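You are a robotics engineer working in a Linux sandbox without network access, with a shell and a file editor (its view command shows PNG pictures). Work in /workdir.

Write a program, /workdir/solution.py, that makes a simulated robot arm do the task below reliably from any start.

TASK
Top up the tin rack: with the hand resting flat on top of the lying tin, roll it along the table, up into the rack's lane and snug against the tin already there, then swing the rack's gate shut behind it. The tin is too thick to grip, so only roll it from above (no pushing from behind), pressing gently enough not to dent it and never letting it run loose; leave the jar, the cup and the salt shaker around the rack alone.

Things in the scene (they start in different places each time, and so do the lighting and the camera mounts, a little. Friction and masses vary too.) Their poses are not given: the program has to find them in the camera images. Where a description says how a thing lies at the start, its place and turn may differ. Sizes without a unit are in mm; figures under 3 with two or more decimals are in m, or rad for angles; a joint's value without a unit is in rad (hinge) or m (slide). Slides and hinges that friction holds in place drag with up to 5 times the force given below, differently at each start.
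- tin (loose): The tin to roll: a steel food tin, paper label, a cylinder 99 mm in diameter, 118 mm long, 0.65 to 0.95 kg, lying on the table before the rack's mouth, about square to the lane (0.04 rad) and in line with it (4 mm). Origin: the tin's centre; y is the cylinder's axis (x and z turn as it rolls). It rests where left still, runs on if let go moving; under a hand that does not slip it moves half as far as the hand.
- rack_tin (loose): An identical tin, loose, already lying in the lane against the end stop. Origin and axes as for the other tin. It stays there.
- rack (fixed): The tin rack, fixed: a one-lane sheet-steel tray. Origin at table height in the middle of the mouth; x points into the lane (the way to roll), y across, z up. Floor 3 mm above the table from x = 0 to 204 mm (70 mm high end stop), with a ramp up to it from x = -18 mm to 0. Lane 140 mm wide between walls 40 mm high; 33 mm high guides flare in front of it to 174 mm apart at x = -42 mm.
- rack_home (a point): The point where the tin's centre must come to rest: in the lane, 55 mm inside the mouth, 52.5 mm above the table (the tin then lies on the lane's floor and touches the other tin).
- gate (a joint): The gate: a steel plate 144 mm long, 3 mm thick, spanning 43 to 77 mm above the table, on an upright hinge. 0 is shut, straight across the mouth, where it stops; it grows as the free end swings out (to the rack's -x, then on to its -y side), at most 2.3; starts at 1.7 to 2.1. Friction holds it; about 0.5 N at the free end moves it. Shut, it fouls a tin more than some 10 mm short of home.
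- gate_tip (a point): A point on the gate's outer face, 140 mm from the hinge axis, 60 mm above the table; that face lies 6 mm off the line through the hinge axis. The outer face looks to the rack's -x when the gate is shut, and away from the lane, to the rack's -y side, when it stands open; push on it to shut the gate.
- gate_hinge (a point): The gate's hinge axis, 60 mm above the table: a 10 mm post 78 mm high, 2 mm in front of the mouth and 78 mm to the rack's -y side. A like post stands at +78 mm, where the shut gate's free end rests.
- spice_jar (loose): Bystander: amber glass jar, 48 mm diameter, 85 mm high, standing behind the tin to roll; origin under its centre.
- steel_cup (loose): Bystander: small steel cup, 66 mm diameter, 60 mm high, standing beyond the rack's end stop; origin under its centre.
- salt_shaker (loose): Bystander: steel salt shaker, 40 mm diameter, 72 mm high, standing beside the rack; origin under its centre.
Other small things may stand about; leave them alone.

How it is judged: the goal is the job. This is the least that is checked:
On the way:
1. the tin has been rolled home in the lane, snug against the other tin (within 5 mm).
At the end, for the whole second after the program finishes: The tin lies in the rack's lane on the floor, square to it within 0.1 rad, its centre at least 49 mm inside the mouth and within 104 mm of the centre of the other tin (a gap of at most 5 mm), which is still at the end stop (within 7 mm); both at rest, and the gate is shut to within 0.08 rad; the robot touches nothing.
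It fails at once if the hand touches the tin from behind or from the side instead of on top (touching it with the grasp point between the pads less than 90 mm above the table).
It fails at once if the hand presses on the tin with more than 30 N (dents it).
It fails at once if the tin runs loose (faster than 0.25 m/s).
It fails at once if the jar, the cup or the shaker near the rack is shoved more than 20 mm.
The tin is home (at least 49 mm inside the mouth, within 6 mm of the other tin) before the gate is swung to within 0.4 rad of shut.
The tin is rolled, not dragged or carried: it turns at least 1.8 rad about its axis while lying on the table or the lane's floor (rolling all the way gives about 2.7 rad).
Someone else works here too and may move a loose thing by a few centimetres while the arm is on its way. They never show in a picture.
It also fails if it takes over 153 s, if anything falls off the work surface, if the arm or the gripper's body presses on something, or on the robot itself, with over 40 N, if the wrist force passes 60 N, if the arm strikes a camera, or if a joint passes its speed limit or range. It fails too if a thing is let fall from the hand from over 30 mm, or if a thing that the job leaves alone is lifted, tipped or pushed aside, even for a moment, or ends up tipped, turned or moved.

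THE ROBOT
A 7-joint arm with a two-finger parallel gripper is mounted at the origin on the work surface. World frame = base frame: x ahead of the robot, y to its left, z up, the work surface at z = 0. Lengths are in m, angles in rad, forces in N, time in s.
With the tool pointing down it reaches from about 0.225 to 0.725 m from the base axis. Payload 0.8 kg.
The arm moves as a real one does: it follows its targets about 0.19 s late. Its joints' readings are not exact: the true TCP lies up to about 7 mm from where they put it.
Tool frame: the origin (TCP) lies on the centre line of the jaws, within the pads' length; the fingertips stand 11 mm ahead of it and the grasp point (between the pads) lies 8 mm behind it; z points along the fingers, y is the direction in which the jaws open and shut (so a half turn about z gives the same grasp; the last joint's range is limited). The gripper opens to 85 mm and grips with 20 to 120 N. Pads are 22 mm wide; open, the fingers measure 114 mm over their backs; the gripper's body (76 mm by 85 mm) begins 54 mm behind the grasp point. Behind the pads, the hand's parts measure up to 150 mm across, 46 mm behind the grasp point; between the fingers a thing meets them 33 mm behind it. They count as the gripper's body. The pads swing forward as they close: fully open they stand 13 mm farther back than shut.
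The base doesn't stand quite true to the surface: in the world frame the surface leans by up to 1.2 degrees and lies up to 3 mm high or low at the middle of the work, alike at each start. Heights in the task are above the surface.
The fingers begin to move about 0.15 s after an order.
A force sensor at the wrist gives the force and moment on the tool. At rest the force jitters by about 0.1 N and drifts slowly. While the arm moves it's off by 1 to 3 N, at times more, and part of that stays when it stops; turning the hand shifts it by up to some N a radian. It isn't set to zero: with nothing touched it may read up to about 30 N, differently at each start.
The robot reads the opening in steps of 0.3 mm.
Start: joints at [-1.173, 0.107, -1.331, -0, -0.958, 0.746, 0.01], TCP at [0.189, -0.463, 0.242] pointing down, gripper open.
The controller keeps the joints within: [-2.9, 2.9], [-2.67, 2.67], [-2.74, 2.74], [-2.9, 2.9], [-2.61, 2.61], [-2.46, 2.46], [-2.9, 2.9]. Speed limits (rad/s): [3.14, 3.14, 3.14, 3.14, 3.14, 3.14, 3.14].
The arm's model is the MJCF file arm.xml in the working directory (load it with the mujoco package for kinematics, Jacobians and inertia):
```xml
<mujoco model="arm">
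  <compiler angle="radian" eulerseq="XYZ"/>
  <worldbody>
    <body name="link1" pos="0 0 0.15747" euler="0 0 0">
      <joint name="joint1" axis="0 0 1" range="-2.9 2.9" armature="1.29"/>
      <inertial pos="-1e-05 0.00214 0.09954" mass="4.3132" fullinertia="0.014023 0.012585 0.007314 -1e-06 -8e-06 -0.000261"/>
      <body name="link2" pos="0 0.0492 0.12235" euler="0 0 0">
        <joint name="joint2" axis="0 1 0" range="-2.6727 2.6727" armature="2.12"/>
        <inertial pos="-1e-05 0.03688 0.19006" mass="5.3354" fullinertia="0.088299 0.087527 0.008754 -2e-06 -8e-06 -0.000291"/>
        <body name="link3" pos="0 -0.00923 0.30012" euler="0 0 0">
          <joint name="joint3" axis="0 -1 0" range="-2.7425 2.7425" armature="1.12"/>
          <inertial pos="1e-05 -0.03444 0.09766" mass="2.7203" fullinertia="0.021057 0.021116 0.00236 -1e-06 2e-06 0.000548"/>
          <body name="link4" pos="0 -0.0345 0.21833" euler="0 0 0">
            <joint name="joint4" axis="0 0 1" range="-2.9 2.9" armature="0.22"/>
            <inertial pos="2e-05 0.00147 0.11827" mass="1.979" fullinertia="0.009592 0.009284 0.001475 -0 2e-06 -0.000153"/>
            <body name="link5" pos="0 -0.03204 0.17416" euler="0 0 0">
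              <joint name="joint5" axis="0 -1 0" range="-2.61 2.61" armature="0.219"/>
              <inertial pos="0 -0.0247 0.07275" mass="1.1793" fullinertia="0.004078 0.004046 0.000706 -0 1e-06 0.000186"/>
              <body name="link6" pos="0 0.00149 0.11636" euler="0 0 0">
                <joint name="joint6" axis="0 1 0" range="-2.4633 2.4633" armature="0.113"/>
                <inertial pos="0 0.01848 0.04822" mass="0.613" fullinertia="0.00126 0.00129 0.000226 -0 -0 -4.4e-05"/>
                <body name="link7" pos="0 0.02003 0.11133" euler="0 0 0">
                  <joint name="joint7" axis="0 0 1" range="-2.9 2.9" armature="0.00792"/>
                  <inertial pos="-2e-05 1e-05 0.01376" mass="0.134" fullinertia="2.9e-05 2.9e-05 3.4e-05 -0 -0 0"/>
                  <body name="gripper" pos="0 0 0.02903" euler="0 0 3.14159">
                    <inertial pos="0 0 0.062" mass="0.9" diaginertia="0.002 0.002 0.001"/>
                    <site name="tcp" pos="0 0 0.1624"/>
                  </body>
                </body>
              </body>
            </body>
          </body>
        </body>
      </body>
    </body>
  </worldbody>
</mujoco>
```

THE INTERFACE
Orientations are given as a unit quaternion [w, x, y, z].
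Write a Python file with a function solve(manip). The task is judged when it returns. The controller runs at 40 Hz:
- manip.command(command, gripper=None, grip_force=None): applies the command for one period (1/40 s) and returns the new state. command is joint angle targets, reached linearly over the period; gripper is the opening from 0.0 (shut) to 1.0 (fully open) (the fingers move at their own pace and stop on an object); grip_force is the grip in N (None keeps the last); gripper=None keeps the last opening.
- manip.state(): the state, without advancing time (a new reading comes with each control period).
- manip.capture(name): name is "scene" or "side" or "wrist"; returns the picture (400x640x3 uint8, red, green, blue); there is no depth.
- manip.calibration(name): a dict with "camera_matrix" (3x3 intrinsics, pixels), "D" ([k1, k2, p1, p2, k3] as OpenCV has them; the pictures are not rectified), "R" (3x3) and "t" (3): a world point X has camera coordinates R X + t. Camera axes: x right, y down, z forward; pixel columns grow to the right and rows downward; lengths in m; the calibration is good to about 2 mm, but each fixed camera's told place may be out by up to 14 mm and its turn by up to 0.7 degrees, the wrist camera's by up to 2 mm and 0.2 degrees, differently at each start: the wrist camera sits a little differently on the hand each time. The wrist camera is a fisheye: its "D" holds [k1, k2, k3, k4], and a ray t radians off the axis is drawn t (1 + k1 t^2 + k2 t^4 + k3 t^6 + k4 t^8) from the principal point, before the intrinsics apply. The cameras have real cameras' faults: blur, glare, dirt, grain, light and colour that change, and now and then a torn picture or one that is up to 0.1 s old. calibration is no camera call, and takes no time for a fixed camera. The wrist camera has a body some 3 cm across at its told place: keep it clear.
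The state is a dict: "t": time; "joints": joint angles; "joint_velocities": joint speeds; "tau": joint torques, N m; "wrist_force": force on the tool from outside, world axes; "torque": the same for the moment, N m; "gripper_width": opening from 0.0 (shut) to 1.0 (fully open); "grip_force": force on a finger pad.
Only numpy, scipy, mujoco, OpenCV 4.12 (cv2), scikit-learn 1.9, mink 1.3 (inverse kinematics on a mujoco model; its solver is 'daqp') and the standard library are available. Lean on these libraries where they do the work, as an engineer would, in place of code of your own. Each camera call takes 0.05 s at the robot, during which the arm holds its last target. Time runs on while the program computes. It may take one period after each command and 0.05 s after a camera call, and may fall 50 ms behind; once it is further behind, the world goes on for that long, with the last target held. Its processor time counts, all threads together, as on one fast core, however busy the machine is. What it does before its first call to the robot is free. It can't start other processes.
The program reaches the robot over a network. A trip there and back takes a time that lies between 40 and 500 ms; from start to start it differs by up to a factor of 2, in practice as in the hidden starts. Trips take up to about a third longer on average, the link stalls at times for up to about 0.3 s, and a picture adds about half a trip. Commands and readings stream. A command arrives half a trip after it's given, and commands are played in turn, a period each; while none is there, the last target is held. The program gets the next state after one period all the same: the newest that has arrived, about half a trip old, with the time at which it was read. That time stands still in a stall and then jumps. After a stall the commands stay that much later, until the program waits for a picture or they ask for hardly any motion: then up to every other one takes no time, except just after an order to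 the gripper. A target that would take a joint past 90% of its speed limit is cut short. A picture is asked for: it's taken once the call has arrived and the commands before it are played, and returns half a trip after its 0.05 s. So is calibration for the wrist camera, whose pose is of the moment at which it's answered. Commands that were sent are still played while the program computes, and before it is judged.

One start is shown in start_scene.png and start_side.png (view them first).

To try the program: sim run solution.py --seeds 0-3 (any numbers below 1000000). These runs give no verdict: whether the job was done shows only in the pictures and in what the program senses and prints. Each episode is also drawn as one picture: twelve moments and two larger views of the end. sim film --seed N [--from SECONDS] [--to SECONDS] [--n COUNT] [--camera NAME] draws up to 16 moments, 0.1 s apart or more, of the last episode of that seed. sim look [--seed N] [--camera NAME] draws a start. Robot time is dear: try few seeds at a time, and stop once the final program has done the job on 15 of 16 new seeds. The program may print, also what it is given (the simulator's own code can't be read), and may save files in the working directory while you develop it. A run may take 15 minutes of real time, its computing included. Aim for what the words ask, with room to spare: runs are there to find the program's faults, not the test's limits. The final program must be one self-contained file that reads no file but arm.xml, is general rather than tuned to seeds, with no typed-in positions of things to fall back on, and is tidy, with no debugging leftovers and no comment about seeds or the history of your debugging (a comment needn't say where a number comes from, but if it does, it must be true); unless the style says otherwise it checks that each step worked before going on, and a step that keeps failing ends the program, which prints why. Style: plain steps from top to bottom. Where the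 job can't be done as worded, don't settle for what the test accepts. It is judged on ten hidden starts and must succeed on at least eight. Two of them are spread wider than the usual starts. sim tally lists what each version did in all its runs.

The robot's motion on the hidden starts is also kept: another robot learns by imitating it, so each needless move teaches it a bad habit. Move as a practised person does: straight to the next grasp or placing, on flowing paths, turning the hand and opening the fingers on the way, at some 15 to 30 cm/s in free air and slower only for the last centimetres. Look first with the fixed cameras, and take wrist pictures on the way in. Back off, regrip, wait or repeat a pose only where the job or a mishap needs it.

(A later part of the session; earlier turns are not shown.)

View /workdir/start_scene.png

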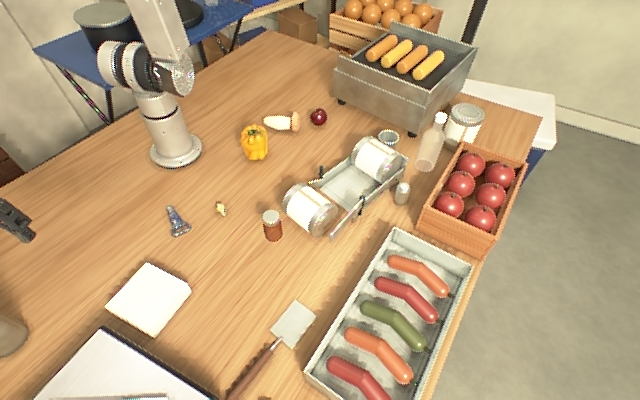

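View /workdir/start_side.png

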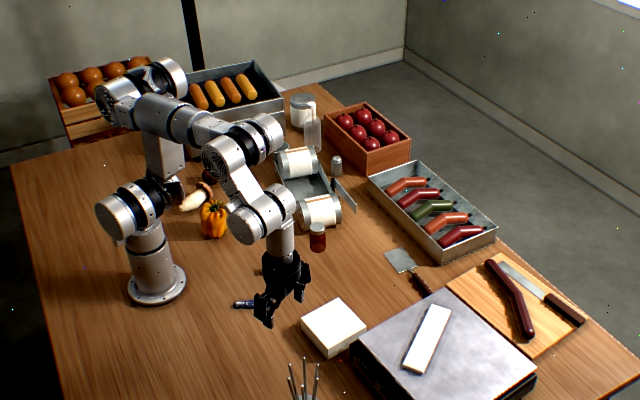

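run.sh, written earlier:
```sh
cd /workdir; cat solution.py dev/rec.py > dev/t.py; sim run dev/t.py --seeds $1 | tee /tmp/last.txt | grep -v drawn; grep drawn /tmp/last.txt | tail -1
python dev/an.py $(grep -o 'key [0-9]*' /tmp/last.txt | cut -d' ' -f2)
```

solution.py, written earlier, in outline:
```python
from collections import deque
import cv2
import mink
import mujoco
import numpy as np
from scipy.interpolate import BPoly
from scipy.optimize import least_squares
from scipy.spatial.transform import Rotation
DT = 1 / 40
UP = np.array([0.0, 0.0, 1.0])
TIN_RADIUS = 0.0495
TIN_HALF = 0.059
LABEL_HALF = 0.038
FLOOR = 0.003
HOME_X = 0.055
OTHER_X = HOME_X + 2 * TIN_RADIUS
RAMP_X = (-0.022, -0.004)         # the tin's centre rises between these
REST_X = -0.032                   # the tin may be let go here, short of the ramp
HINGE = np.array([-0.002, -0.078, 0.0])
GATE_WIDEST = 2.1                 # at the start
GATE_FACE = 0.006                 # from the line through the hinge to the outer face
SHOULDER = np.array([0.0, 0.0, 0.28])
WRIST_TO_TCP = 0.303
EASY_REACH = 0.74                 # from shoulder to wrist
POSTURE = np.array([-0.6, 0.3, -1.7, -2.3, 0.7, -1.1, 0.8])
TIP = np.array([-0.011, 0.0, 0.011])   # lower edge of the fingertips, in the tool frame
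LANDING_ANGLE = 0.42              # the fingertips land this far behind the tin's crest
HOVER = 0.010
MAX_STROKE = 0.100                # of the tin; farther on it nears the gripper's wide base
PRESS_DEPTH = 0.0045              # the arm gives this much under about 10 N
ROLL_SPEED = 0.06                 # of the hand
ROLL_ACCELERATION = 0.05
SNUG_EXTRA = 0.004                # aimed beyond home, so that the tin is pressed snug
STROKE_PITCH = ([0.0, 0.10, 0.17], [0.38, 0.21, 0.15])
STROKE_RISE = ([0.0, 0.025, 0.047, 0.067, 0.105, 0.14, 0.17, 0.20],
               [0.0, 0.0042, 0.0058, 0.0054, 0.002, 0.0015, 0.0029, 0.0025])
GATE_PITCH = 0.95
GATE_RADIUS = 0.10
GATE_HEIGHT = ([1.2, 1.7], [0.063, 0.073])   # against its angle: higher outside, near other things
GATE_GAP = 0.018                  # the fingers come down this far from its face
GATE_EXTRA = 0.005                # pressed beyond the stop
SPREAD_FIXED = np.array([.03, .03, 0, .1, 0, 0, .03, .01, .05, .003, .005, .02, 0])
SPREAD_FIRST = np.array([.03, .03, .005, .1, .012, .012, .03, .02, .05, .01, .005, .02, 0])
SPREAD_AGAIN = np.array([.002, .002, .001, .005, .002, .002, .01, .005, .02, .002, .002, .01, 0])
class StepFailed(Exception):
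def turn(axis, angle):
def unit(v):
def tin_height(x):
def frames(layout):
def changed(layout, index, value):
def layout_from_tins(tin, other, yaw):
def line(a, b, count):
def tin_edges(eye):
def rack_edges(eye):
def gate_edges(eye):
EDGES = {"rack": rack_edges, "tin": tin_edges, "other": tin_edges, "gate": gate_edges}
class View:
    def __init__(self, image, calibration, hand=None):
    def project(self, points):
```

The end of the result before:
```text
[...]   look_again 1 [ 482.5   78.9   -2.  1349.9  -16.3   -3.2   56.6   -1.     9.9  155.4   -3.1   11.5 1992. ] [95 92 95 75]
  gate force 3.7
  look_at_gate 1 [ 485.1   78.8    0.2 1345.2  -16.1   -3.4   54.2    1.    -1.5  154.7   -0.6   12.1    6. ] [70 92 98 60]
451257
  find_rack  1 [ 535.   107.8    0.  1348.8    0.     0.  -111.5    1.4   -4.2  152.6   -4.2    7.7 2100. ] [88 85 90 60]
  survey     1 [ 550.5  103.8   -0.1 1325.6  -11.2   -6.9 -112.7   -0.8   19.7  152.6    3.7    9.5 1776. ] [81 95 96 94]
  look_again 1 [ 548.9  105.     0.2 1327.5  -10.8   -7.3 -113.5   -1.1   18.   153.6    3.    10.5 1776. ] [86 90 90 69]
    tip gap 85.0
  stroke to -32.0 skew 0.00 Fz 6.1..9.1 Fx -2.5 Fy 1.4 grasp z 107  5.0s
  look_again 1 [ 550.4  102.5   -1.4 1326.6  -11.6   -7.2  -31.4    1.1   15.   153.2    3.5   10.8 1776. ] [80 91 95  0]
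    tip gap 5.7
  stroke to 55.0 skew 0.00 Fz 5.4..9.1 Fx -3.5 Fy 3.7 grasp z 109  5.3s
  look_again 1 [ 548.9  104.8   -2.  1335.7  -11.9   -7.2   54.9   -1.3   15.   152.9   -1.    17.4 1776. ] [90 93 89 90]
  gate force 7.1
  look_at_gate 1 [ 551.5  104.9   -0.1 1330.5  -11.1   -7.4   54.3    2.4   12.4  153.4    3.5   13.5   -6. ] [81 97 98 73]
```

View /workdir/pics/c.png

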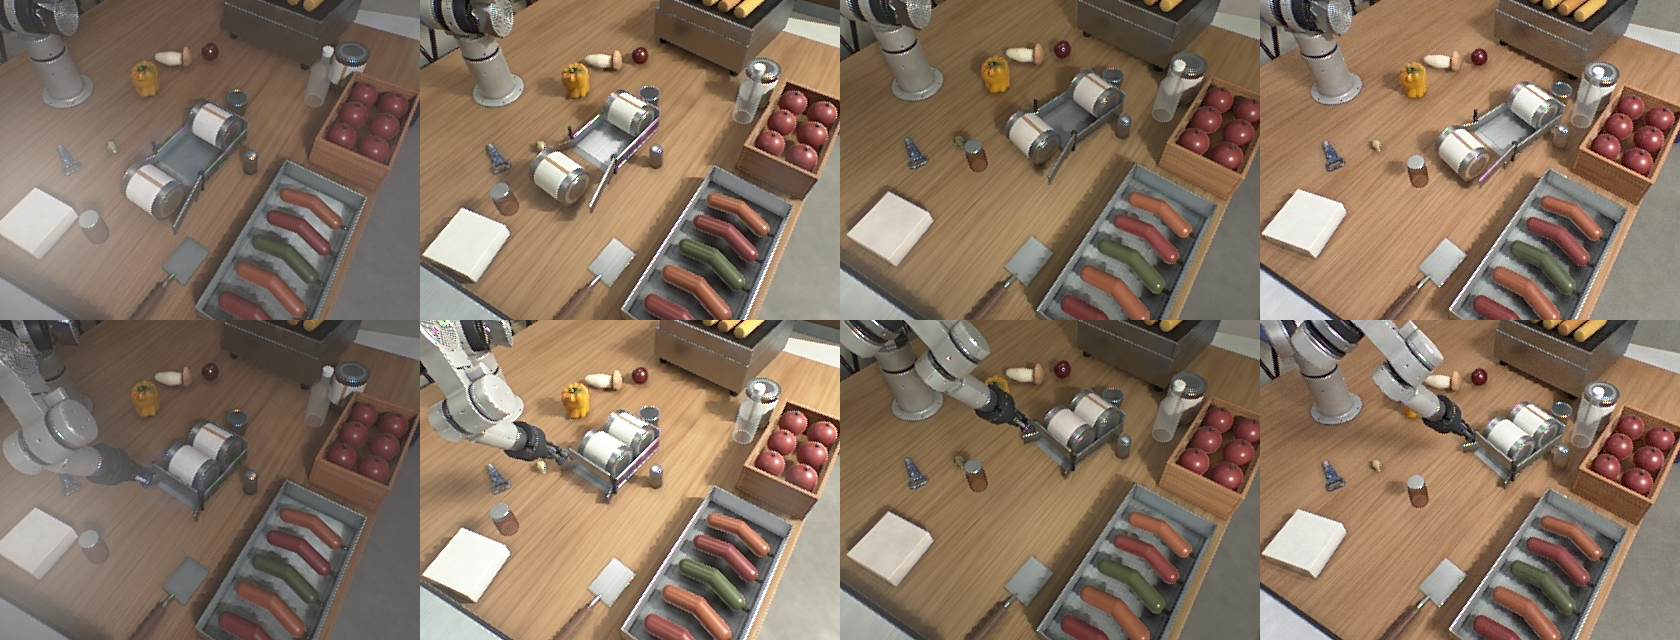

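```bash
cd /workdir; md5sum solution.py; bash dev/run.sh 24-27 | grep -v "end cmd"
```

View /workdir/pics/c.png

View /workdir/pics/a.png

```text
5cdff7aca4c2f2112a23905c54a1c3cc  solution.py
seed 24: ran (33.82 s, 0.88 s of it while the program computed)
  peaks (forces smoothed over 0.04 s; joint_speed as a share of its limit): {'wrist_N': 10.33, 'joint_speed': 0.6}
  printed:
    The tin is home and the gate is shut.
    key 474164
seed 25: ran (34.38 s, 0.85 s of it while the program computed)
  peaks (forces smoothed over 0.04 s; joint_speed as a share of its limit): {'wrist_N': 12.0, 'joint_speed': 0.52}
  printed:
    The tin is home and the gate is shut.
    key 432150
seed 26: ran (32.28 s, 0.98 s of it while the program computed)
  peaks (forces smoothed over 0.04 s; joint_speed as a share of its limit): {'wrist_N': 11.65, 'joint_speed': 0.55}
  printed:
    The tin is home and the gate is shut.
    key 459623
seed 27: ran (33.02 s, 0.81 s of it while the program computed)
  peaks (forces smoothed over 0.04 s; joint_speed as a share of its limit): {'wrist_N': 10.1, 'joint_speed': 0.65}
  printed:
    The tin is home and the gate is shut.
    key 443008
4 run
seed 27 drawn, picture: /workdir/pics/film_32_27.png
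474164
  find_rack  1 [ 493.6  121.6    0.  1579.     0.     0.   -92.3   -3.1  -34.   152.9   -5.6    4.  2100. ] [92 92 95 30]
  survey     1 [ 496.   132.2    0.7 1573.5   -9.    -5.6  -98.4   -1.7  -15.7  152.8    2.2   11.8 1920. ] [95 77 92 86]
  look_again 1 [ 494.4  131.9    0.7 1577.1   -8.8   -5.6  -99.8   -1.9  -14.8  153.     1.1   13.5 1920. ] [92 55 89 71]
    tip gap 97.4
  stroke to -32.0 skew 0.00 Fz 6.3..10.1 Fx -2.0 Fy 1.6 grasp z 105  4.7s
  look_again 1 [ 495.5  131.8   -0.3 1578.6   -9.9   -5.1  -32.3   -3.3  -23.2  152.6    0.9   12.6 1920. ] [91 80 87  0]
    tip gap 2.9
  stroke to 55.0 skew 0.00 Fz 5.1..9.7 Fx -3.1 Fy 3.7 grasp z 109  5.5s
  look_again 1 [ 495.2  131.8   -2.1 1587.9  -10.8   -5.8   56.    -6.7   -0.9  151.9   -2.4   15.1 1920. ] [96 70 78 65]
  gate force 8.5
  look_at_gate 1 [ 495.3  132.7   -0.1 1591.5  -10.4   -6.1   53.7   -6.5   -5.6  153.    -1.1   13.5   -6. ] [72 65 86 93]
432150
  find_rack  1 [ 470.8  -99.6    0.  1516.3    0.     0.  -129.1    1.9   -8.5  150.6   -6.8  -12.8 2100. ] [89 95 89 47]
  survey     1 [ 470.7  -93.1    3.3 1497.   -10.6   -8.9 -129.5   -5.7   38.9  153.6    0.3    6.5 1788. ] [96 97 95 79]
  look_again 1 [ 470.5  -93.     2.8 1496.   -10.7   -8.9 -130.2   -5.3   37.1  153.2   -0.2    7.1 1788. ] [94 87 94 60]
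    tip gap 69.8
  stroke to -32.0 skew 0.00 Fz 8.0..11.8 Fx -2.7 Fy 1.9 grasp z 108  5.4s
  look_again 1 [ 471.9  -93.9    1.6 1495.9  -11.7   -9.1  -31.6   -1.7   34.   153.9    0.2    9.2 1788. ] [86 95 98  0]
    tip gap 6.3
  stroke to 55.0 skew 0.00 Fz 7.2..11.9 Fx -2.8 Fy 2.4 grasp z 110  5.2s
  look_again 1 [ 470.1  -93.9    0.9 1505.   -12.1   -9.    56.6   -1.2   15.2  153.4   -2.8    8.1 1788. ] [92 72 92 85]
  gate force 5.5
  look_at_gate 1 [ 473.2  -93.7    2.  1499.3  -11.9   -9.    57.9    1.3   11.9  153.9    0.4    8.3   -6. ] [ 75  82 100  80]
459623
  find_rack  1 [ 460.     4.8    0.  1701.5    0.     0.   -83.2   -1.6  -48.7  153.3   -6.4   -2.8 2100. ] [90 96 95 56]
  survey     1 [ 462.6    1.    -0.3 1684.8  -11.7   -7.9  -86.5   -2.5  -12.2  153.3   -1.2    6.4 2112. ] [79 94 96 85]
  look_again 1 [ 461.5    0.6   -0.1 1687.7  -11.6   -7.8  -86.7   -2.2  -20.8  152.8   -2.1    6.8 2112. ] [ 84 100  98  72]
    tip gap 109.3
  stroke to -32.0 skew 0.00 Fz 7.0..11.4 Fx -3.3 Fy 2.4 grasp z 109  3.9s
  look_again 1 [ 462.2    0.1   -1.4 1688.   -12.3   -7.5  -31.5   -2.9  -22.9  153.3   -2.     6.5 2112. ] [81 85 92 55]
    tip gap 7.2
  stroke to 55.0 skew 0.00 Fz 6.1..10.9 Fx -3.8 Fy 1.6 grasp z 111  5.0s
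  look_again 1 [ 462.3   -0.9   -1.1 1695.3  -12.2   -7.1   56.7   -5.8   -5.7  153.7   -3.9   10.4 2112. ] [85 89 88 88]
  gate force 3.3
  look_at_gate 1 [ 463.6   -0.6   -0.2 1693.8  -12.3   -7.4   57.1   -5.1   -4.   153.9   -2.6    7.6   -6. ] [64 93 96 67]
443008
  find_rack  1 [ 452.9  112.2    0.  1489.5    0.     0.   -75.4    0.8  -52.3  152.3   -4.8   -3.7 2100. ] [84 91 92 67]
  survey     1 [ 447.5  113.6    0.2 1472.2  -12.1   -0.3  -79.1    2.    -3.   152.9    4.     5.1 2100. ] [86 92 96 96]
  look_again 1 [ 445.9  111.9    0.6 1471.5  -11.5   -1.1  -78.6    1.4   -0.2  154.6    3.4    7.8 2100. ] [ 85  95 100  70]
    tip gap 119.6
  stroke to -32.0 skew 0.00 Fz 6.9..9.1 Fx -2.1 Fy 1.9 grasp z 108  4.0s
  look_again 1 [ 447.   110.9   -0.6 1470.8  -12.4   -1.2  -31.3    1.2   -3.   154.5    3.9    7.1 2100. ] [ 84 100  98  55]
    tip gap 5.5
  stroke to 55.0 skew 0.00 Fz 7.3..10.4 Fx -2.8 Fy 2.3 grasp z 109  5.2s
  look_again 1 [ 445.4  113.2   -2.4 1480.6  -12.9   -2.1   55.6   -2.5   13.2  153.8    0.3   10.1 2100. ] [92 97 96 85]
  gate force 8.9
  look_at_gate 1 [ 446.3  114.     0.3 1481.5  -12.2   -2.    54.3   -0.9    9.9  153.4    1.9    8.1   -6. ] [70 93 96 73]
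```

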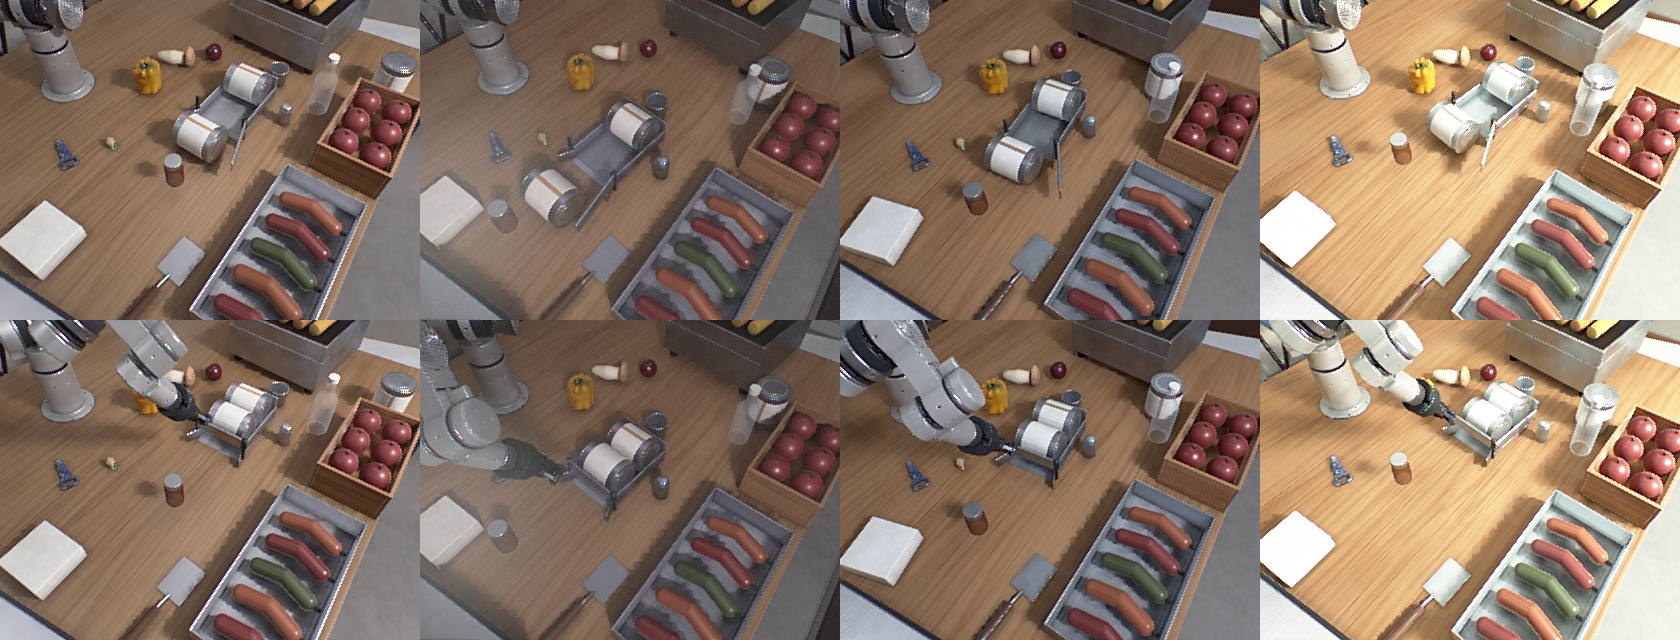

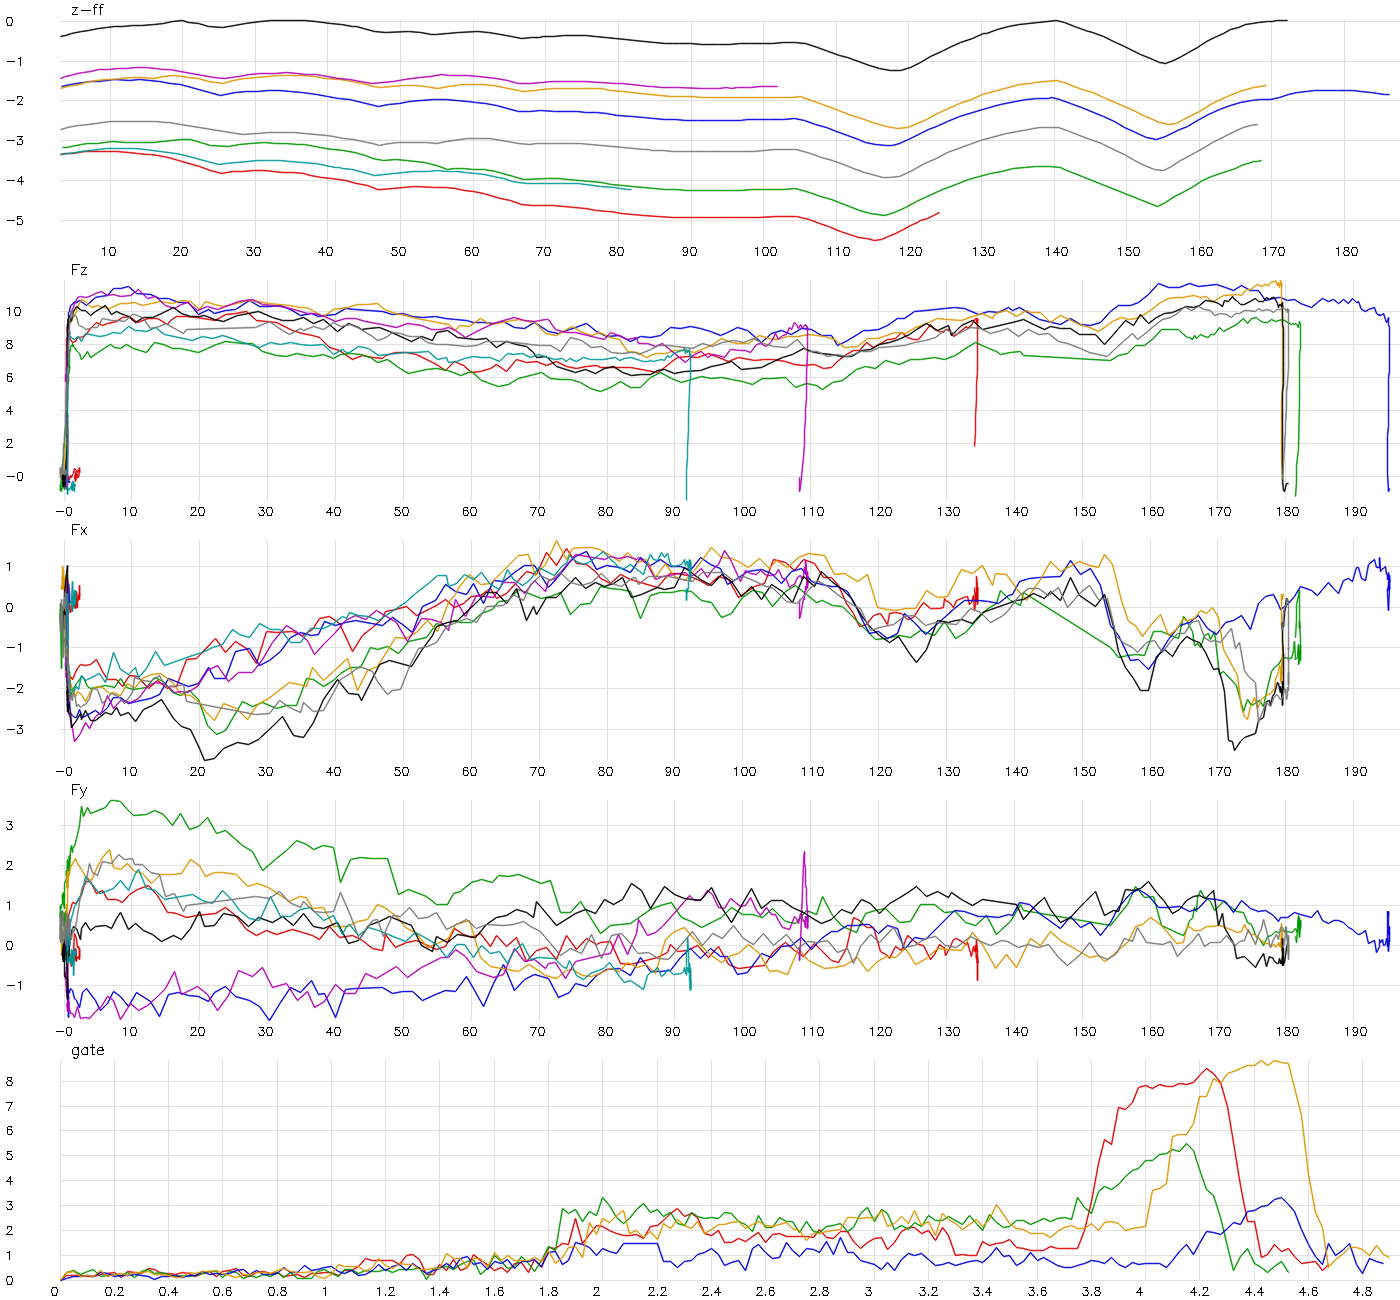

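```bash
cd /workdir; for s in $(seq 100 159); do echo $s $(sim look --seed $s | awk '{print $2}'); done > /tmp/looks2; cat > dev/t_scan.py <<'E'
import sys,pickle;sys.path.insert(0,'.')
from solution import *
np.set_printoptions(precision=3,suppress=True,linewidth=200)
cal=pickle.load(open('data/start_463670.pkl','rb'))['cal_scene'];R=[]
for l in open('/tmp/looks2'):
    s,f=l.split();im=cv2.imread(f)[:,:,::-1].copy()
    class M:
        capture=lambda s,n:im
        calibration=lambda s,n:cal
    try:L=find_rack(M());R.append(np.r_[int(s),L[[0,1,3,6]],Stroke(L,0).skew])
    except StepFailed:print('FAIL',s)
R=np.array(R);print(len(R),R.min(0),R.max(0));print(R[np.argsort(-R[:,5])[:5]]);print(R[np.argsort(R[:,1]-R[:,2]*.7+R[:,3]*.2)[:3]]);print(R[np.argsort(-R[:,1]-R[:,3]*.15)[:3]])
E
python dev/t_scan.py
```

```text
60 [100.      0.408  -0.112   1.277  -0.139   0.   ] [159.      0.582   0.159   1.856  -0.065   0.18 ]
[[127.      0.531  -0.067   1.783  -0.099   0.18 ]
 [134.      0.582   0.004   1.632  -0.097   0.02 ]
 [102.      0.495   0.012   1.433  -0.073   0.   ]
 [100.      0.554  -0.007   1.28   -0.068   0.   ]
 [104.      0.464   0.052   1.385  -0.109   0.   ]]
[[139.      0.447   0.121   1.326  -0.072   0.   ]
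 [126.      0.408   0.159   1.84   -0.118   0.   ]
 [150.      0.432   0.078   1.45   -0.089   0.   ]]
[[134.      0.582   0.004   1.632  -0.097   0.02 ]
 [147.      0.572   0.083   1.578  -0.071   0.   ]
 [101.      0.569  -0.002   1.54   -0.1     0.   ]]
```

```bash
cd /workdir; echo "print(R[np.argsort(R[:,4])[:2]])" >> dev/t_scan.py; L=$(python dev/t_scan.py | tail -2 | head -1 | grep -o '1[0-9][0-9]\.' | head -1 | tr -d .); echo long $L; bash dev/run.sh 126,127,134,$L | grep -v "end cmd"
```

View /workdir/pics/c.png

View /workdir/pics/a.png

```text
long 115
seed 126: ran (33.87 s, 1.06 s of it while the program computed)
  peaks (forces smoothed over 0.04 s; joint_speed as a share of its limit): {'wrist_N': 12.6, 'joint_speed': 0.65}
  printed:
    The tin is home and the gate is shut.
    key 488417
seed 127: ran (32.42 s, 0.9 s of it while the program computed)
  peaks (forces smoothed over 0.04 s; joint_speed as a share of its limit): {'wrist_N': 11.85, 'joint_speed': 0.54}
  printed:
    The tin is home and the gate is shut.
    key 433337
seed 134: ran (32.26 s, 0.94 s of it while the program computed)
  peaks (forces smoothed over 0.04 s; joint_speed as a share of its limit): {'wrist_N': 11.42, 'joint_speed': 0.5}
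  printed:
    The tin is home and the gate is shut.
    key 442218
seed 115: ran (33.17 s, 0.84 s of it while the program computed)
  peaks (forces smoothed over 0.04 s; joint_speed as a share of its limit): {'wrist_N': 11.59, 'joint_speed': 0.55}
  printed:
    The tin is home and the gate is shut.
    key 449930
4 run
seed 134 drawn, picture: /workdir/pics/film_36_134.png
488417
  find_rack  1 [ 416.5  186.6    0.  1832.5    0.     0.  -123.9   -3.1   14.8  154.2   -4.7    2.3 2100. ] [98 65 92 63]
  survey     1 [ 417.   165.5   -0.3 1829.    -5.1   -7.4 -122.7   -5.1   37.6  153.2   -0.3    9.2 2112. ] [93 95 95 88]
  look_again 1 [ 415.9  164.8   -0.5 1826.4   -5.6   -7.  -123.    -5.3   28.4  153.2   -0.9    9.1 2112. ] [86 95 96 60]
    tip gap 75.6
  stroke to -32.0 skew 0.00 Fz 7.6..12.4 Fx -3.0 Fy 2.2 grasp z 107  5.2s
  look_again 1 [ 417.4  164.7   -1.9 1826.6   -6.3   -7.5  -31.7   -0.9   27.   154.    -0.1   10.7 2112. ] [73 95 92  0]
    tip gap 5.5
  stroke to 55.0 skew 0.00 Fz 6.6..11.9 Fx -3.6 Fy 2.0 grasp z 109  5.2s
  look_again 1 [ 415.6  165.1   -3.1 1837.    -6.7   -7.6   56.5   -0.2   10.2  152.2   -3.6   13.9 2112. ] [91 96 94 78]
  gate force 6.2
  look_at_gate 1 [ 417.7  166.3   -1.9 1832.7   -5.7   -7.3   57.5    2.3   10.4  154.8   -0.2   13.3   -6. ] [75 94 95 73]
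433337
  find_rack  1 [ 486.8  -47.1    0.  1820.6    0.     0.  -110.8    7.     0.1  157.    -3.6   -0.8 2100. ] [73 96 97  4]
  survey     1 [ 500.2  -44.7    1.5 1791.   -10.7   -5.4 -111.8   -1.8   42.6  155.2   -0.1    7.5 1968. ] [76 90 99 95]
  look_again 1 [ 499.3  -44.4    1.5 1791.5  -10.6   -5.1 -113.2   -1.3   33.5  155.3   -0.8    9.3 1968. ] [ 98 100  98  84]
    tip gap 88.0
  stroke to -32.0 skew 0.06 Fz 8.3..11.2 Fx -3.1 Fy 2.9 grasp z 108  4.8s
  look_again 1 [ 501.1  -45.1    0.7 1792.3  -11.6   -5.5  -31.5    1.8   33.   155.5   -0.3   11.5 1968. ] [ 67 100 100   0]
    tip gap 7.1
  stroke to 55.0 skew 0.00 Fz 8.0..11.3 Fx -3.4 Fy 1.3 grasp z 110  5.0s
  look_again 1 [ 499.1  -45.7   -0.7 1800.1  -12.2   -5.5   56.6    2.    10.8  154.3   -3.5   14.1 1968. ] [86 87 95 57]
  gate force 6.7
  look_at_gate 1 [ 500.7  -45.     1.  1801.5  -12.2   -5.2   53.6    2.9    7.6  154.    -2.6   12.2   -6. ] [ 68  96 100  89]
442218
  find_rack  1 [ 552.8   31.     0.  1706.1    0.     0.  -107.4   -3.5   29.3  153.8   -5.8    0.2 2100. ] [90 95 89 67]
  survey     1 [ 559.1   44.7    0.3 1709.6   -8.7  -11.7 -112.4   -1.4   33.4  154.1    1.5   13.  1788. ] [77 97 92 77]
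  look_again 1 [ 557.6   44.9    0.6 1709.2   -8.8  -11.5 -113.6   -1.2   21.2  154.1    1.1   12.5 1788. ] [81 97 95 75]
    tip gap 86.0
  stroke to -32.0 skew 0.00 Fz 7.5..10.7 Fx -2.9 Fy 2.4 grasp z 107  4.8s
  look_again 1 [ 559.3   44.2    0.  1710.7   -9.7  -11.6  -31.6    2.1   24.8  153.8    1.6   12.6 1788. ] [ 76 100  96   0]
    tip gap 5.1
  stroke to 55.0 skew 0.00 Fz 5.7..10.9 Fx -3.1 Fy 1.8 grasp z 110  5.1s
  look_again 1 [ 556.8   44.4   -2.1 1713.   -10.4  -11.7   57.2    1.    22.6  153.2   -2.1   11.8 1788. ] [86 92 95 45]
  gate force 8.1
  look_at_gate 1 [ 559.9   45.6   -0.6 1714.8  -10.1  -11.8   55.4    3.4    2.6  153.5    0.3   13.6    6. ] [75 97 92 89]
449930
  find_rack  1 [ 458.6   81.1    0.  1744.1    0.     0.  -127.6   -4.8   30.3  150.6   -5.6   -0.5 2100. ] [90 83 90 10]
  survey     1 [ 455.2  102.7    0.5 1752.9   -0.8    1.6 -128.    -4.3    3.9  151.6   -0.8    2.2 1872. ] [97 95 98 80]
  look_again 1 [ 454.6  104.     0.9 1751.8   -1.5    1.5 -129.5   -4.     2.7  151.9   -0.5    1.9 1872. ] [ 97  92 100  60]
    tip gap 68.6
  stroke to -32.0 skew 0.00 Fz 5.1..11.8 Fx -1.6 Fy 1.7 grasp z 106  5.2s
  look_again 1 [ 456.4  102.9   -0.4 1751.9   -2.2    1.6  -32.1   -3.9   -2.2  152.6   -0.3    2.6 1872. ] [100  91  94   0]
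    tip gap 3.7
  stroke to 55.0 skew 0.00 Fz 6.1..11.3 Fx -2.6 Fy 2.1 grasp z 109  5.1s
  look_again 1 [ 455.4  103.4   -2.1 1757.4   -2.8    0.9   56.2   -6.9    1.7  152.4   -3.5    7.5 1872. ] [91 96 96 65]
  gate force 8.7
  look_at_gate 1 [ 456.5  104.    -0.5 1752.3   -2.9    1.2   54.1   -4.5    6.8  152.    -0.2    5.5   -6. ] [ 75  94 100  91]
```

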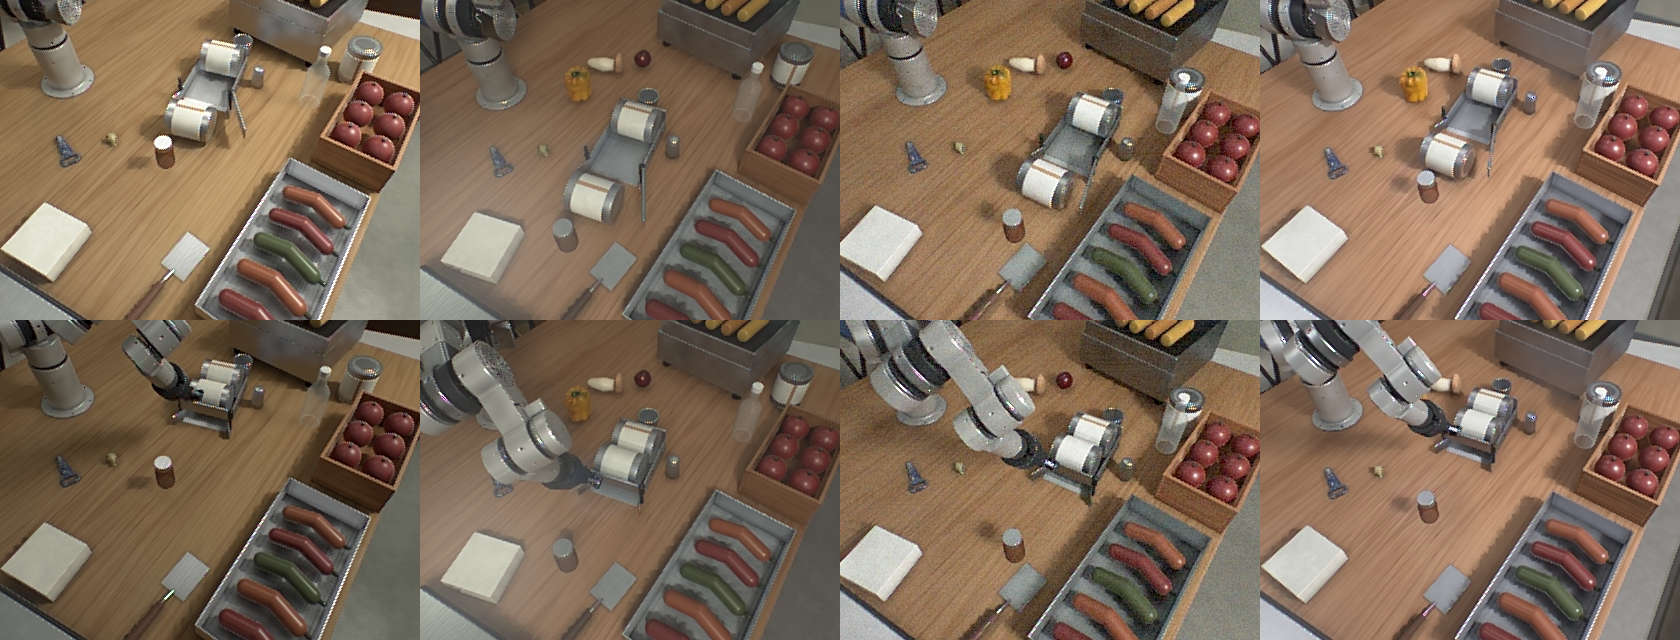

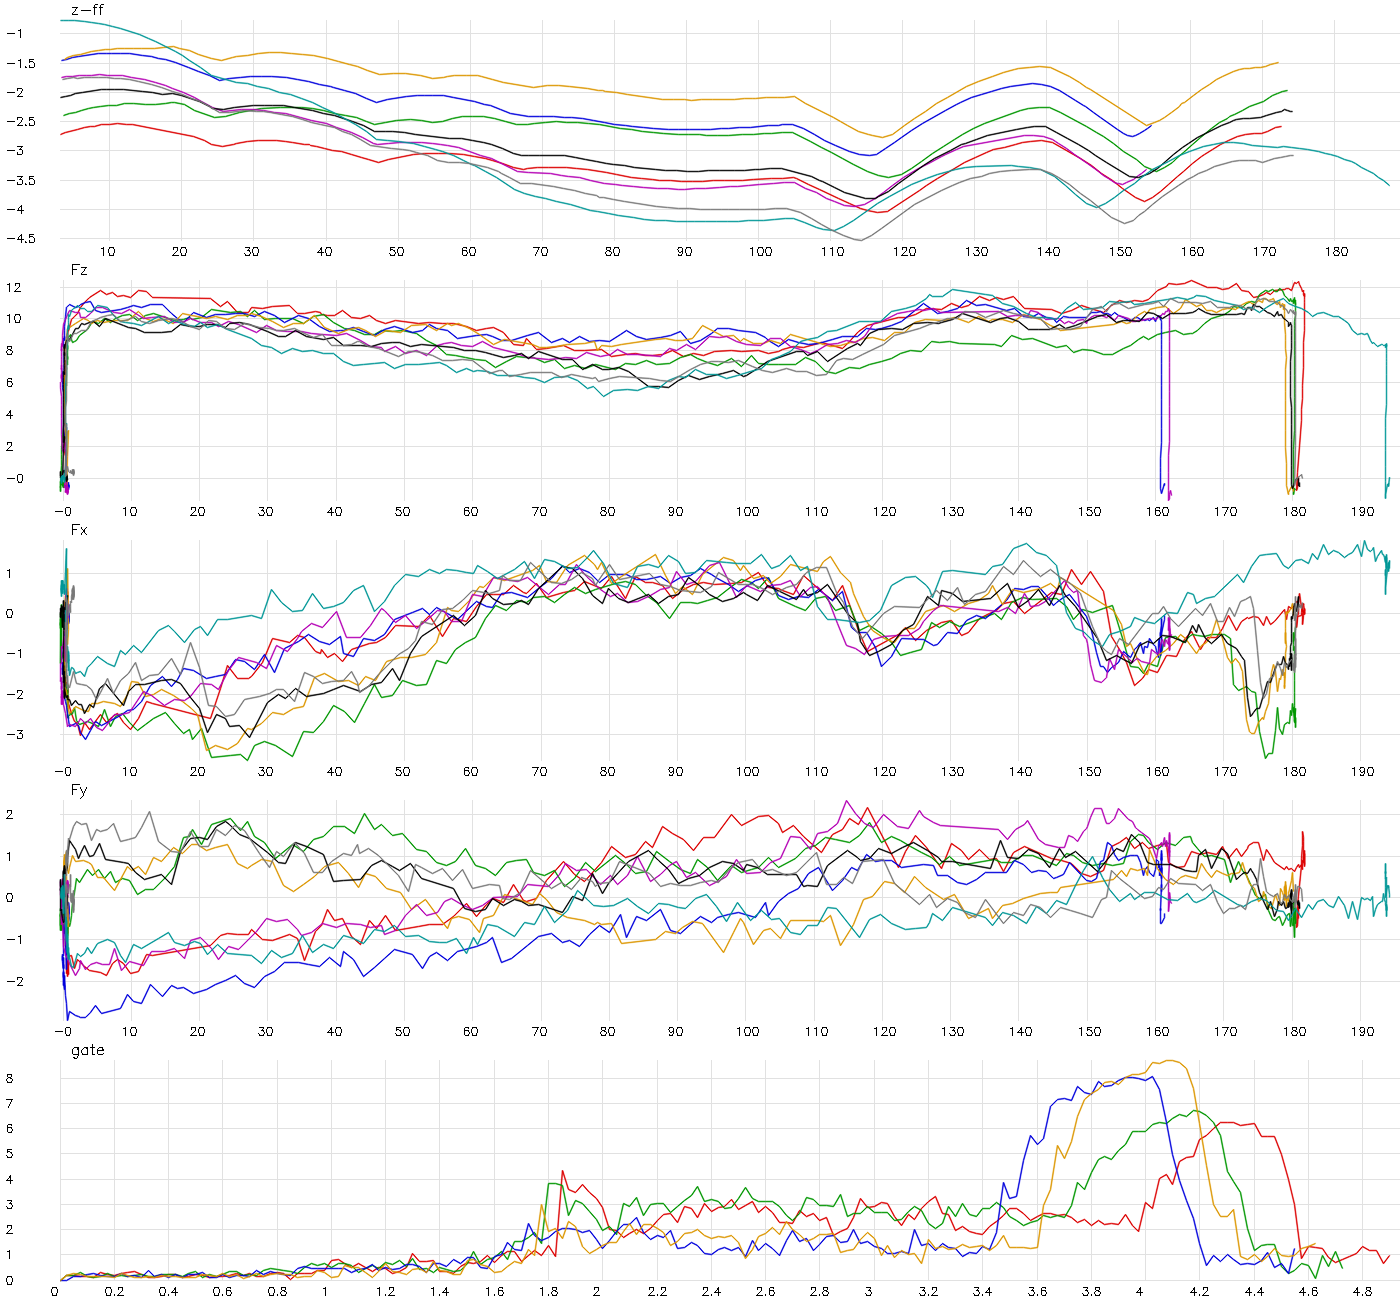

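```bash
cd /workdir; md5sum solution.py; sim run solution.py --seeds 7001-7004 | tee /tmp/last.txt; python - <<'E'
import cv2,numpy as np,re
ims=[cv2.imread(f) for f in re.findall(r'/workdir/pics/film\S+png',open('/tmp/last.txt').read())]
ims=[np.hstack([cv2.resize(np.vstack([i[:225,:300],i[450:675,900:]]),(300,450)),i[675:]]) for i in ims]
cv2.imwrite('pics/c.png',np.vstack(ims))
E
sim tally | tail -8
```

View /workdir/pics/c.png

```text
5cdff7aca4c2f2112a23905c54a1c3cc  solution.py
seed 7001: ran (32.57 s, 0.72 s of it while the program computed)
  peaks (forces smoothed over 0.04 s; joint_speed as a share of its limit): {'wrist_N': 12.11, 'joint_speed': 0.39}
  printed:
    The tin is home and the gate is shut.
seed 7002: ran (31.17 s, 0.8 s of it while the program computed)
  peaks (forces smoothed over 0.04 s; joint_speed as a share of its limit): {'wrist_N': 12.7, 'joint_speed': 0.6}
  printed:
    The tin is home and the gate is shut.
seed 7003: ran (31.42 s, 0.98 s of it while the program computed)
  peaks (forces smoothed over 0.04 s; joint_speed as a share of its limit): {'wrist_N': 11.22, 'joint_speed': 0.56}
  printed:
    The tin is home and the gate is shut.
seed 7004: ran (30.59 s, 0.78 s of it while the program computed)
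  peaks (forces smoothed over 0.04 s; joint_speed as a share of its limit): {'wrist_N': 12.44, 'joint_speed': 0.57}
  printed:
    The tin is home and the gate is shut.
seed 7001 drawn, picture: /workdir/pics/film_40_7001.png
seed 7002 drawn, picture: /workdir/pics/film_40_7002.png
seed 7003 drawn, picture: /workdir/pics/film_40_7003.png
seed 7004 drawn, picture: /workdir/pics/film_40_7004.png
4 run
version 6, dev/t.py: 2 runs, on seeds 1-2; peak wrist force 13 N, highest fall 0 mm, largest shift of a thing to be left alone 0 mm
version 7, dev/t.py: 4 runs, on seeds 4-7; peak wrist force 12 N, highest fall 0 mm, largest shift of a thing to be left alone 0 mm
version 8, dev/t.py: 4 runs, on seeds 8-11; peak wrist force 13 N, highest fall 0 mm, largest shift of a thing to be left alone 0 mm
version 9, dev/t.py: 3 runs, on seeds 12-14; peak wrist force 12 N, highest fall 0 mm, largest shift of a thing to be left alone 0 mm
version 10, dev/ti.py: 1 runs, on seeds 15; peak wrist force 1 N, highest fall 0 mm, largest shift of a thing to be left alone 0 mm
version 11, dev/ti.py: 1 runs, on seeds 15; peak wrist force 12 N, highest fall 0 mm, largest shift of a thing to be left alone 0 mm
version 12, dev/t.py: 12 runs, on seeds 16-19,24-27,115,126-127,134; peak wrist force 13 N, highest fall 0 mm, largest shift of a thing to be left alone 0 mm
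version 13, solution.py as it stands: 4 runs, on seeds 7001-7004; peak wrist force 13 N, highest fall 0 mm, largest shift of a thing to be left alone 0 mm
```

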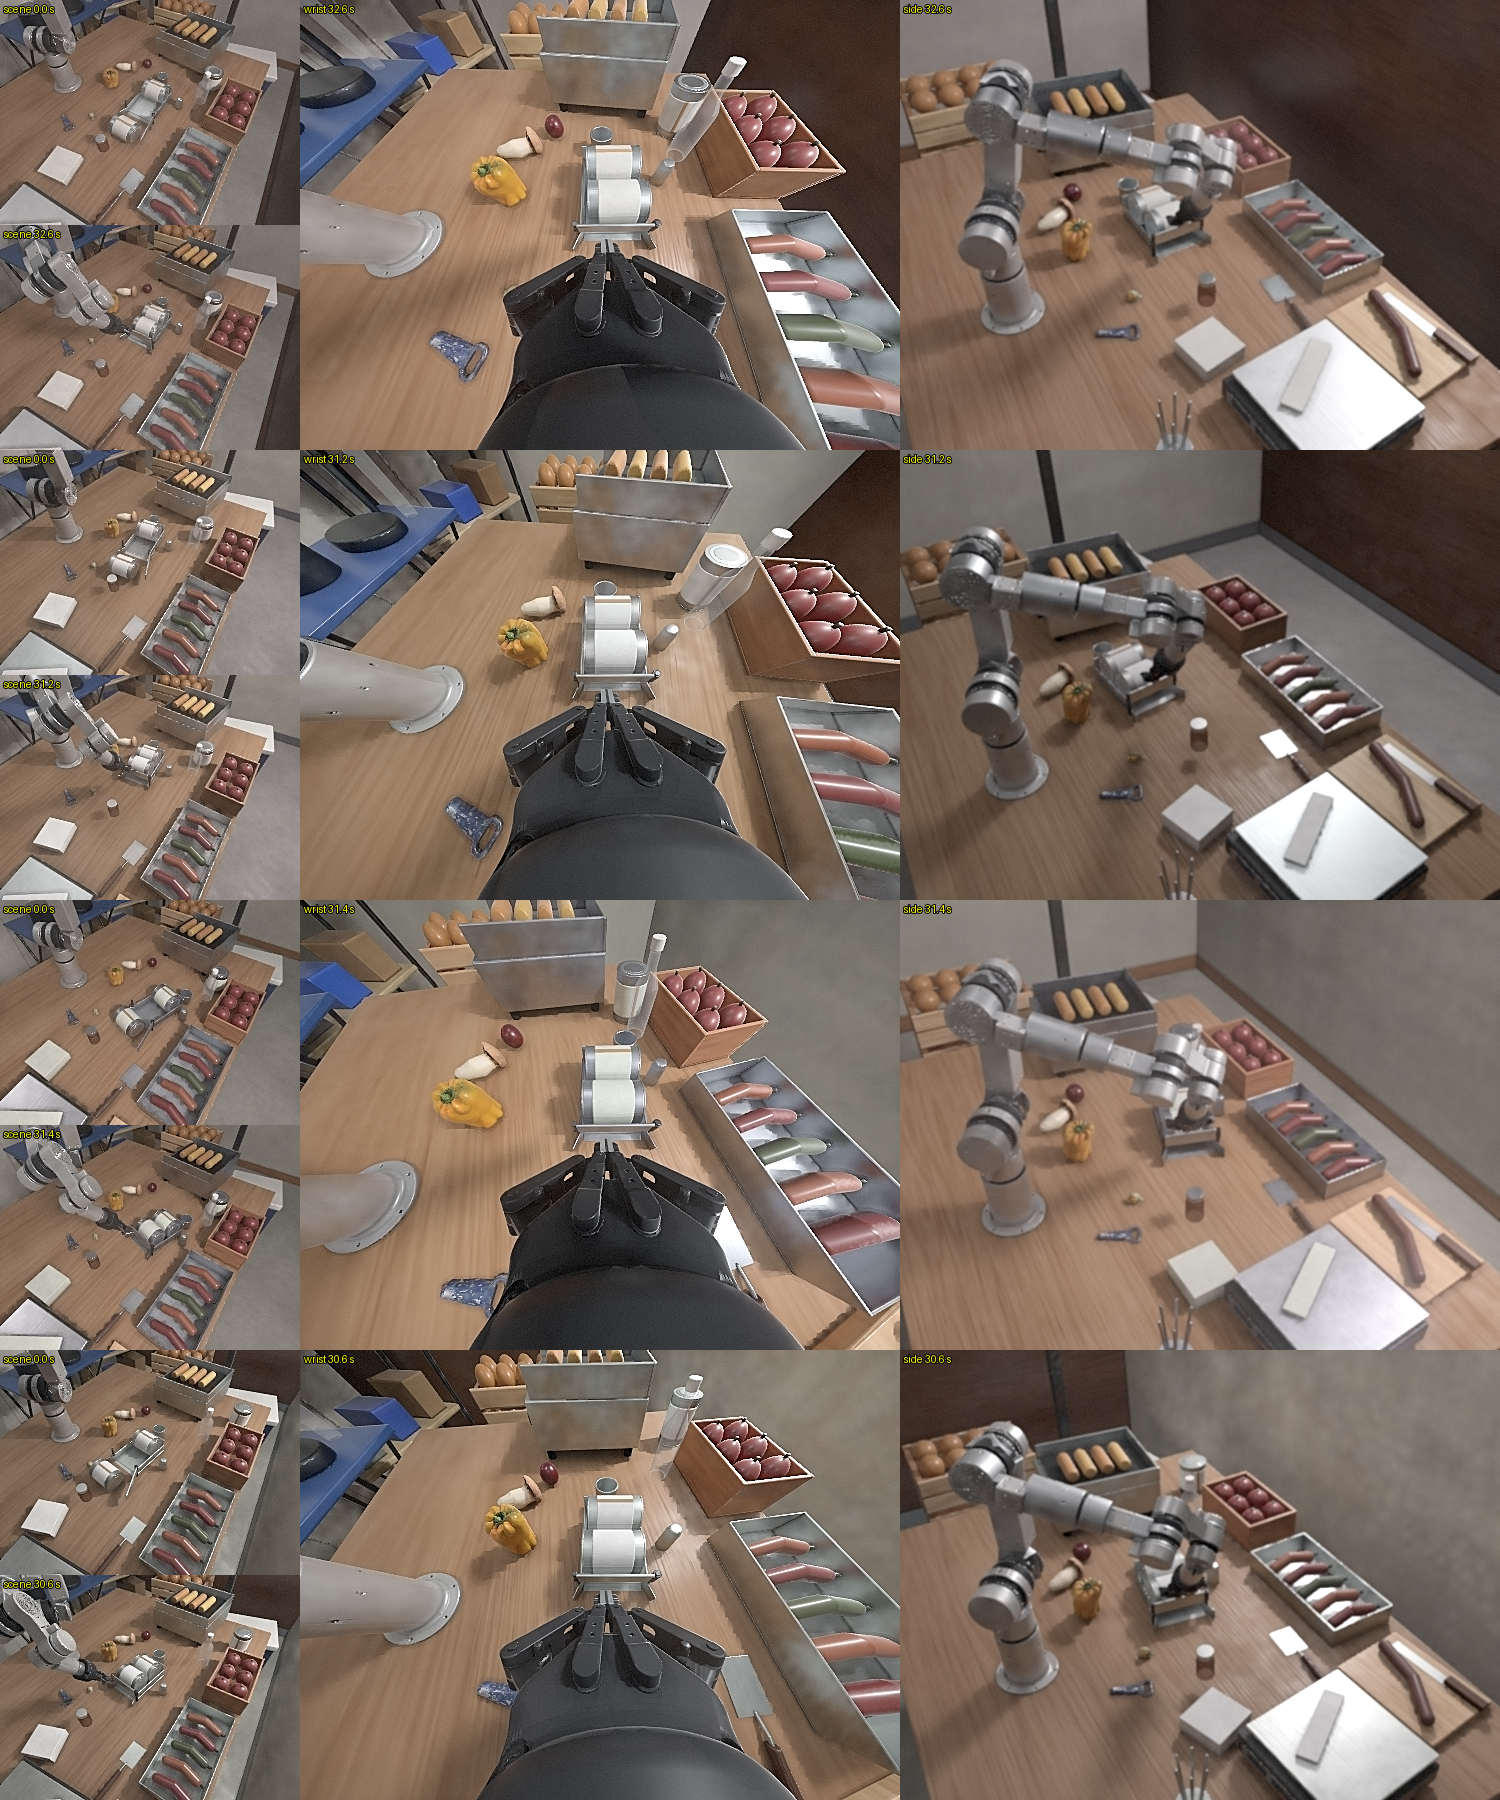

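```bash
cd /workdir; sim tally; rm -rf __pycache__; grep -n -i "seed\|debug\|pickle" solution.py; wc -l solution.py
```

```text
versions 1-1: 2 runs
version 2, dev/e1.py: 4 runs, on seeds 0-3; peak wrist force 1 N, highest fall 0 mm, largest shift of a thing to be left alone 0 mm
version 3, dev/e2.py: 1 runs, on seeds 3; peak wrist force 7 N, highest fall 0 mm, largest shift of a thing to be left alone 0 mm
version 4, dev/e3.py: 1 runs, on seeds 3; peak wrist force 11 N, highest fall 0 mm, largest shift of a thing to be left alone 0 mm
version 5, dev/e3.py: 1 runs, on seeds 3; peak wrist force 12 N, highest fall 0 mm, largest shift of a thing to be left alone 61 mm
version 6, dev/t.py: 2 runs, on seeds 1-2; peak wrist force 13 N, highest fall 0 mm, largest shift of a thing to be left alone 0 mm
version 7, dev/t.py: 4 runs, on seeds 4-7; peak wrist force 12 N, highest fall 0 mm, largest shift of a thing to be left alone 0 mm
version 8, dev/t.py: 4 runs, on seeds 8-11; peak wrist force 13 N, highest fall 0 mm, largest shift of a thing to be left alone 0 mm
version 9, dev/t.py: 3 runs, on seeds 12-14; peak wrist force 12 N, highest fall 0 mm, largest shift of a thing to be left alone 0 mm
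version 10, dev/ti.py: 1 runs, on seeds 15; peak wrist force 1 N, highest fall 0 mm, largest shift of a thing to be left alone 0 mm
version 11, dev/ti.py: 1 runs, on seeds 15; peak wrist force 12 N, highest fall 0 mm, largest shift of a thing to be left alone 0 mm
version 12, dev/t.py: 12 runs, on seeds 16-19,24-27,115,126-127,134; peak wrist force 13 N, highest fall 0 mm, largest shift of a thing to be left alone 0 mm
version 13, solution.py as it stands: 4 runs, on seeds 7001-7004; peak wrist force 13 N, highest fall 0 mm, largest shift of a thing to be left alone 0 mm
715 solution.py
```

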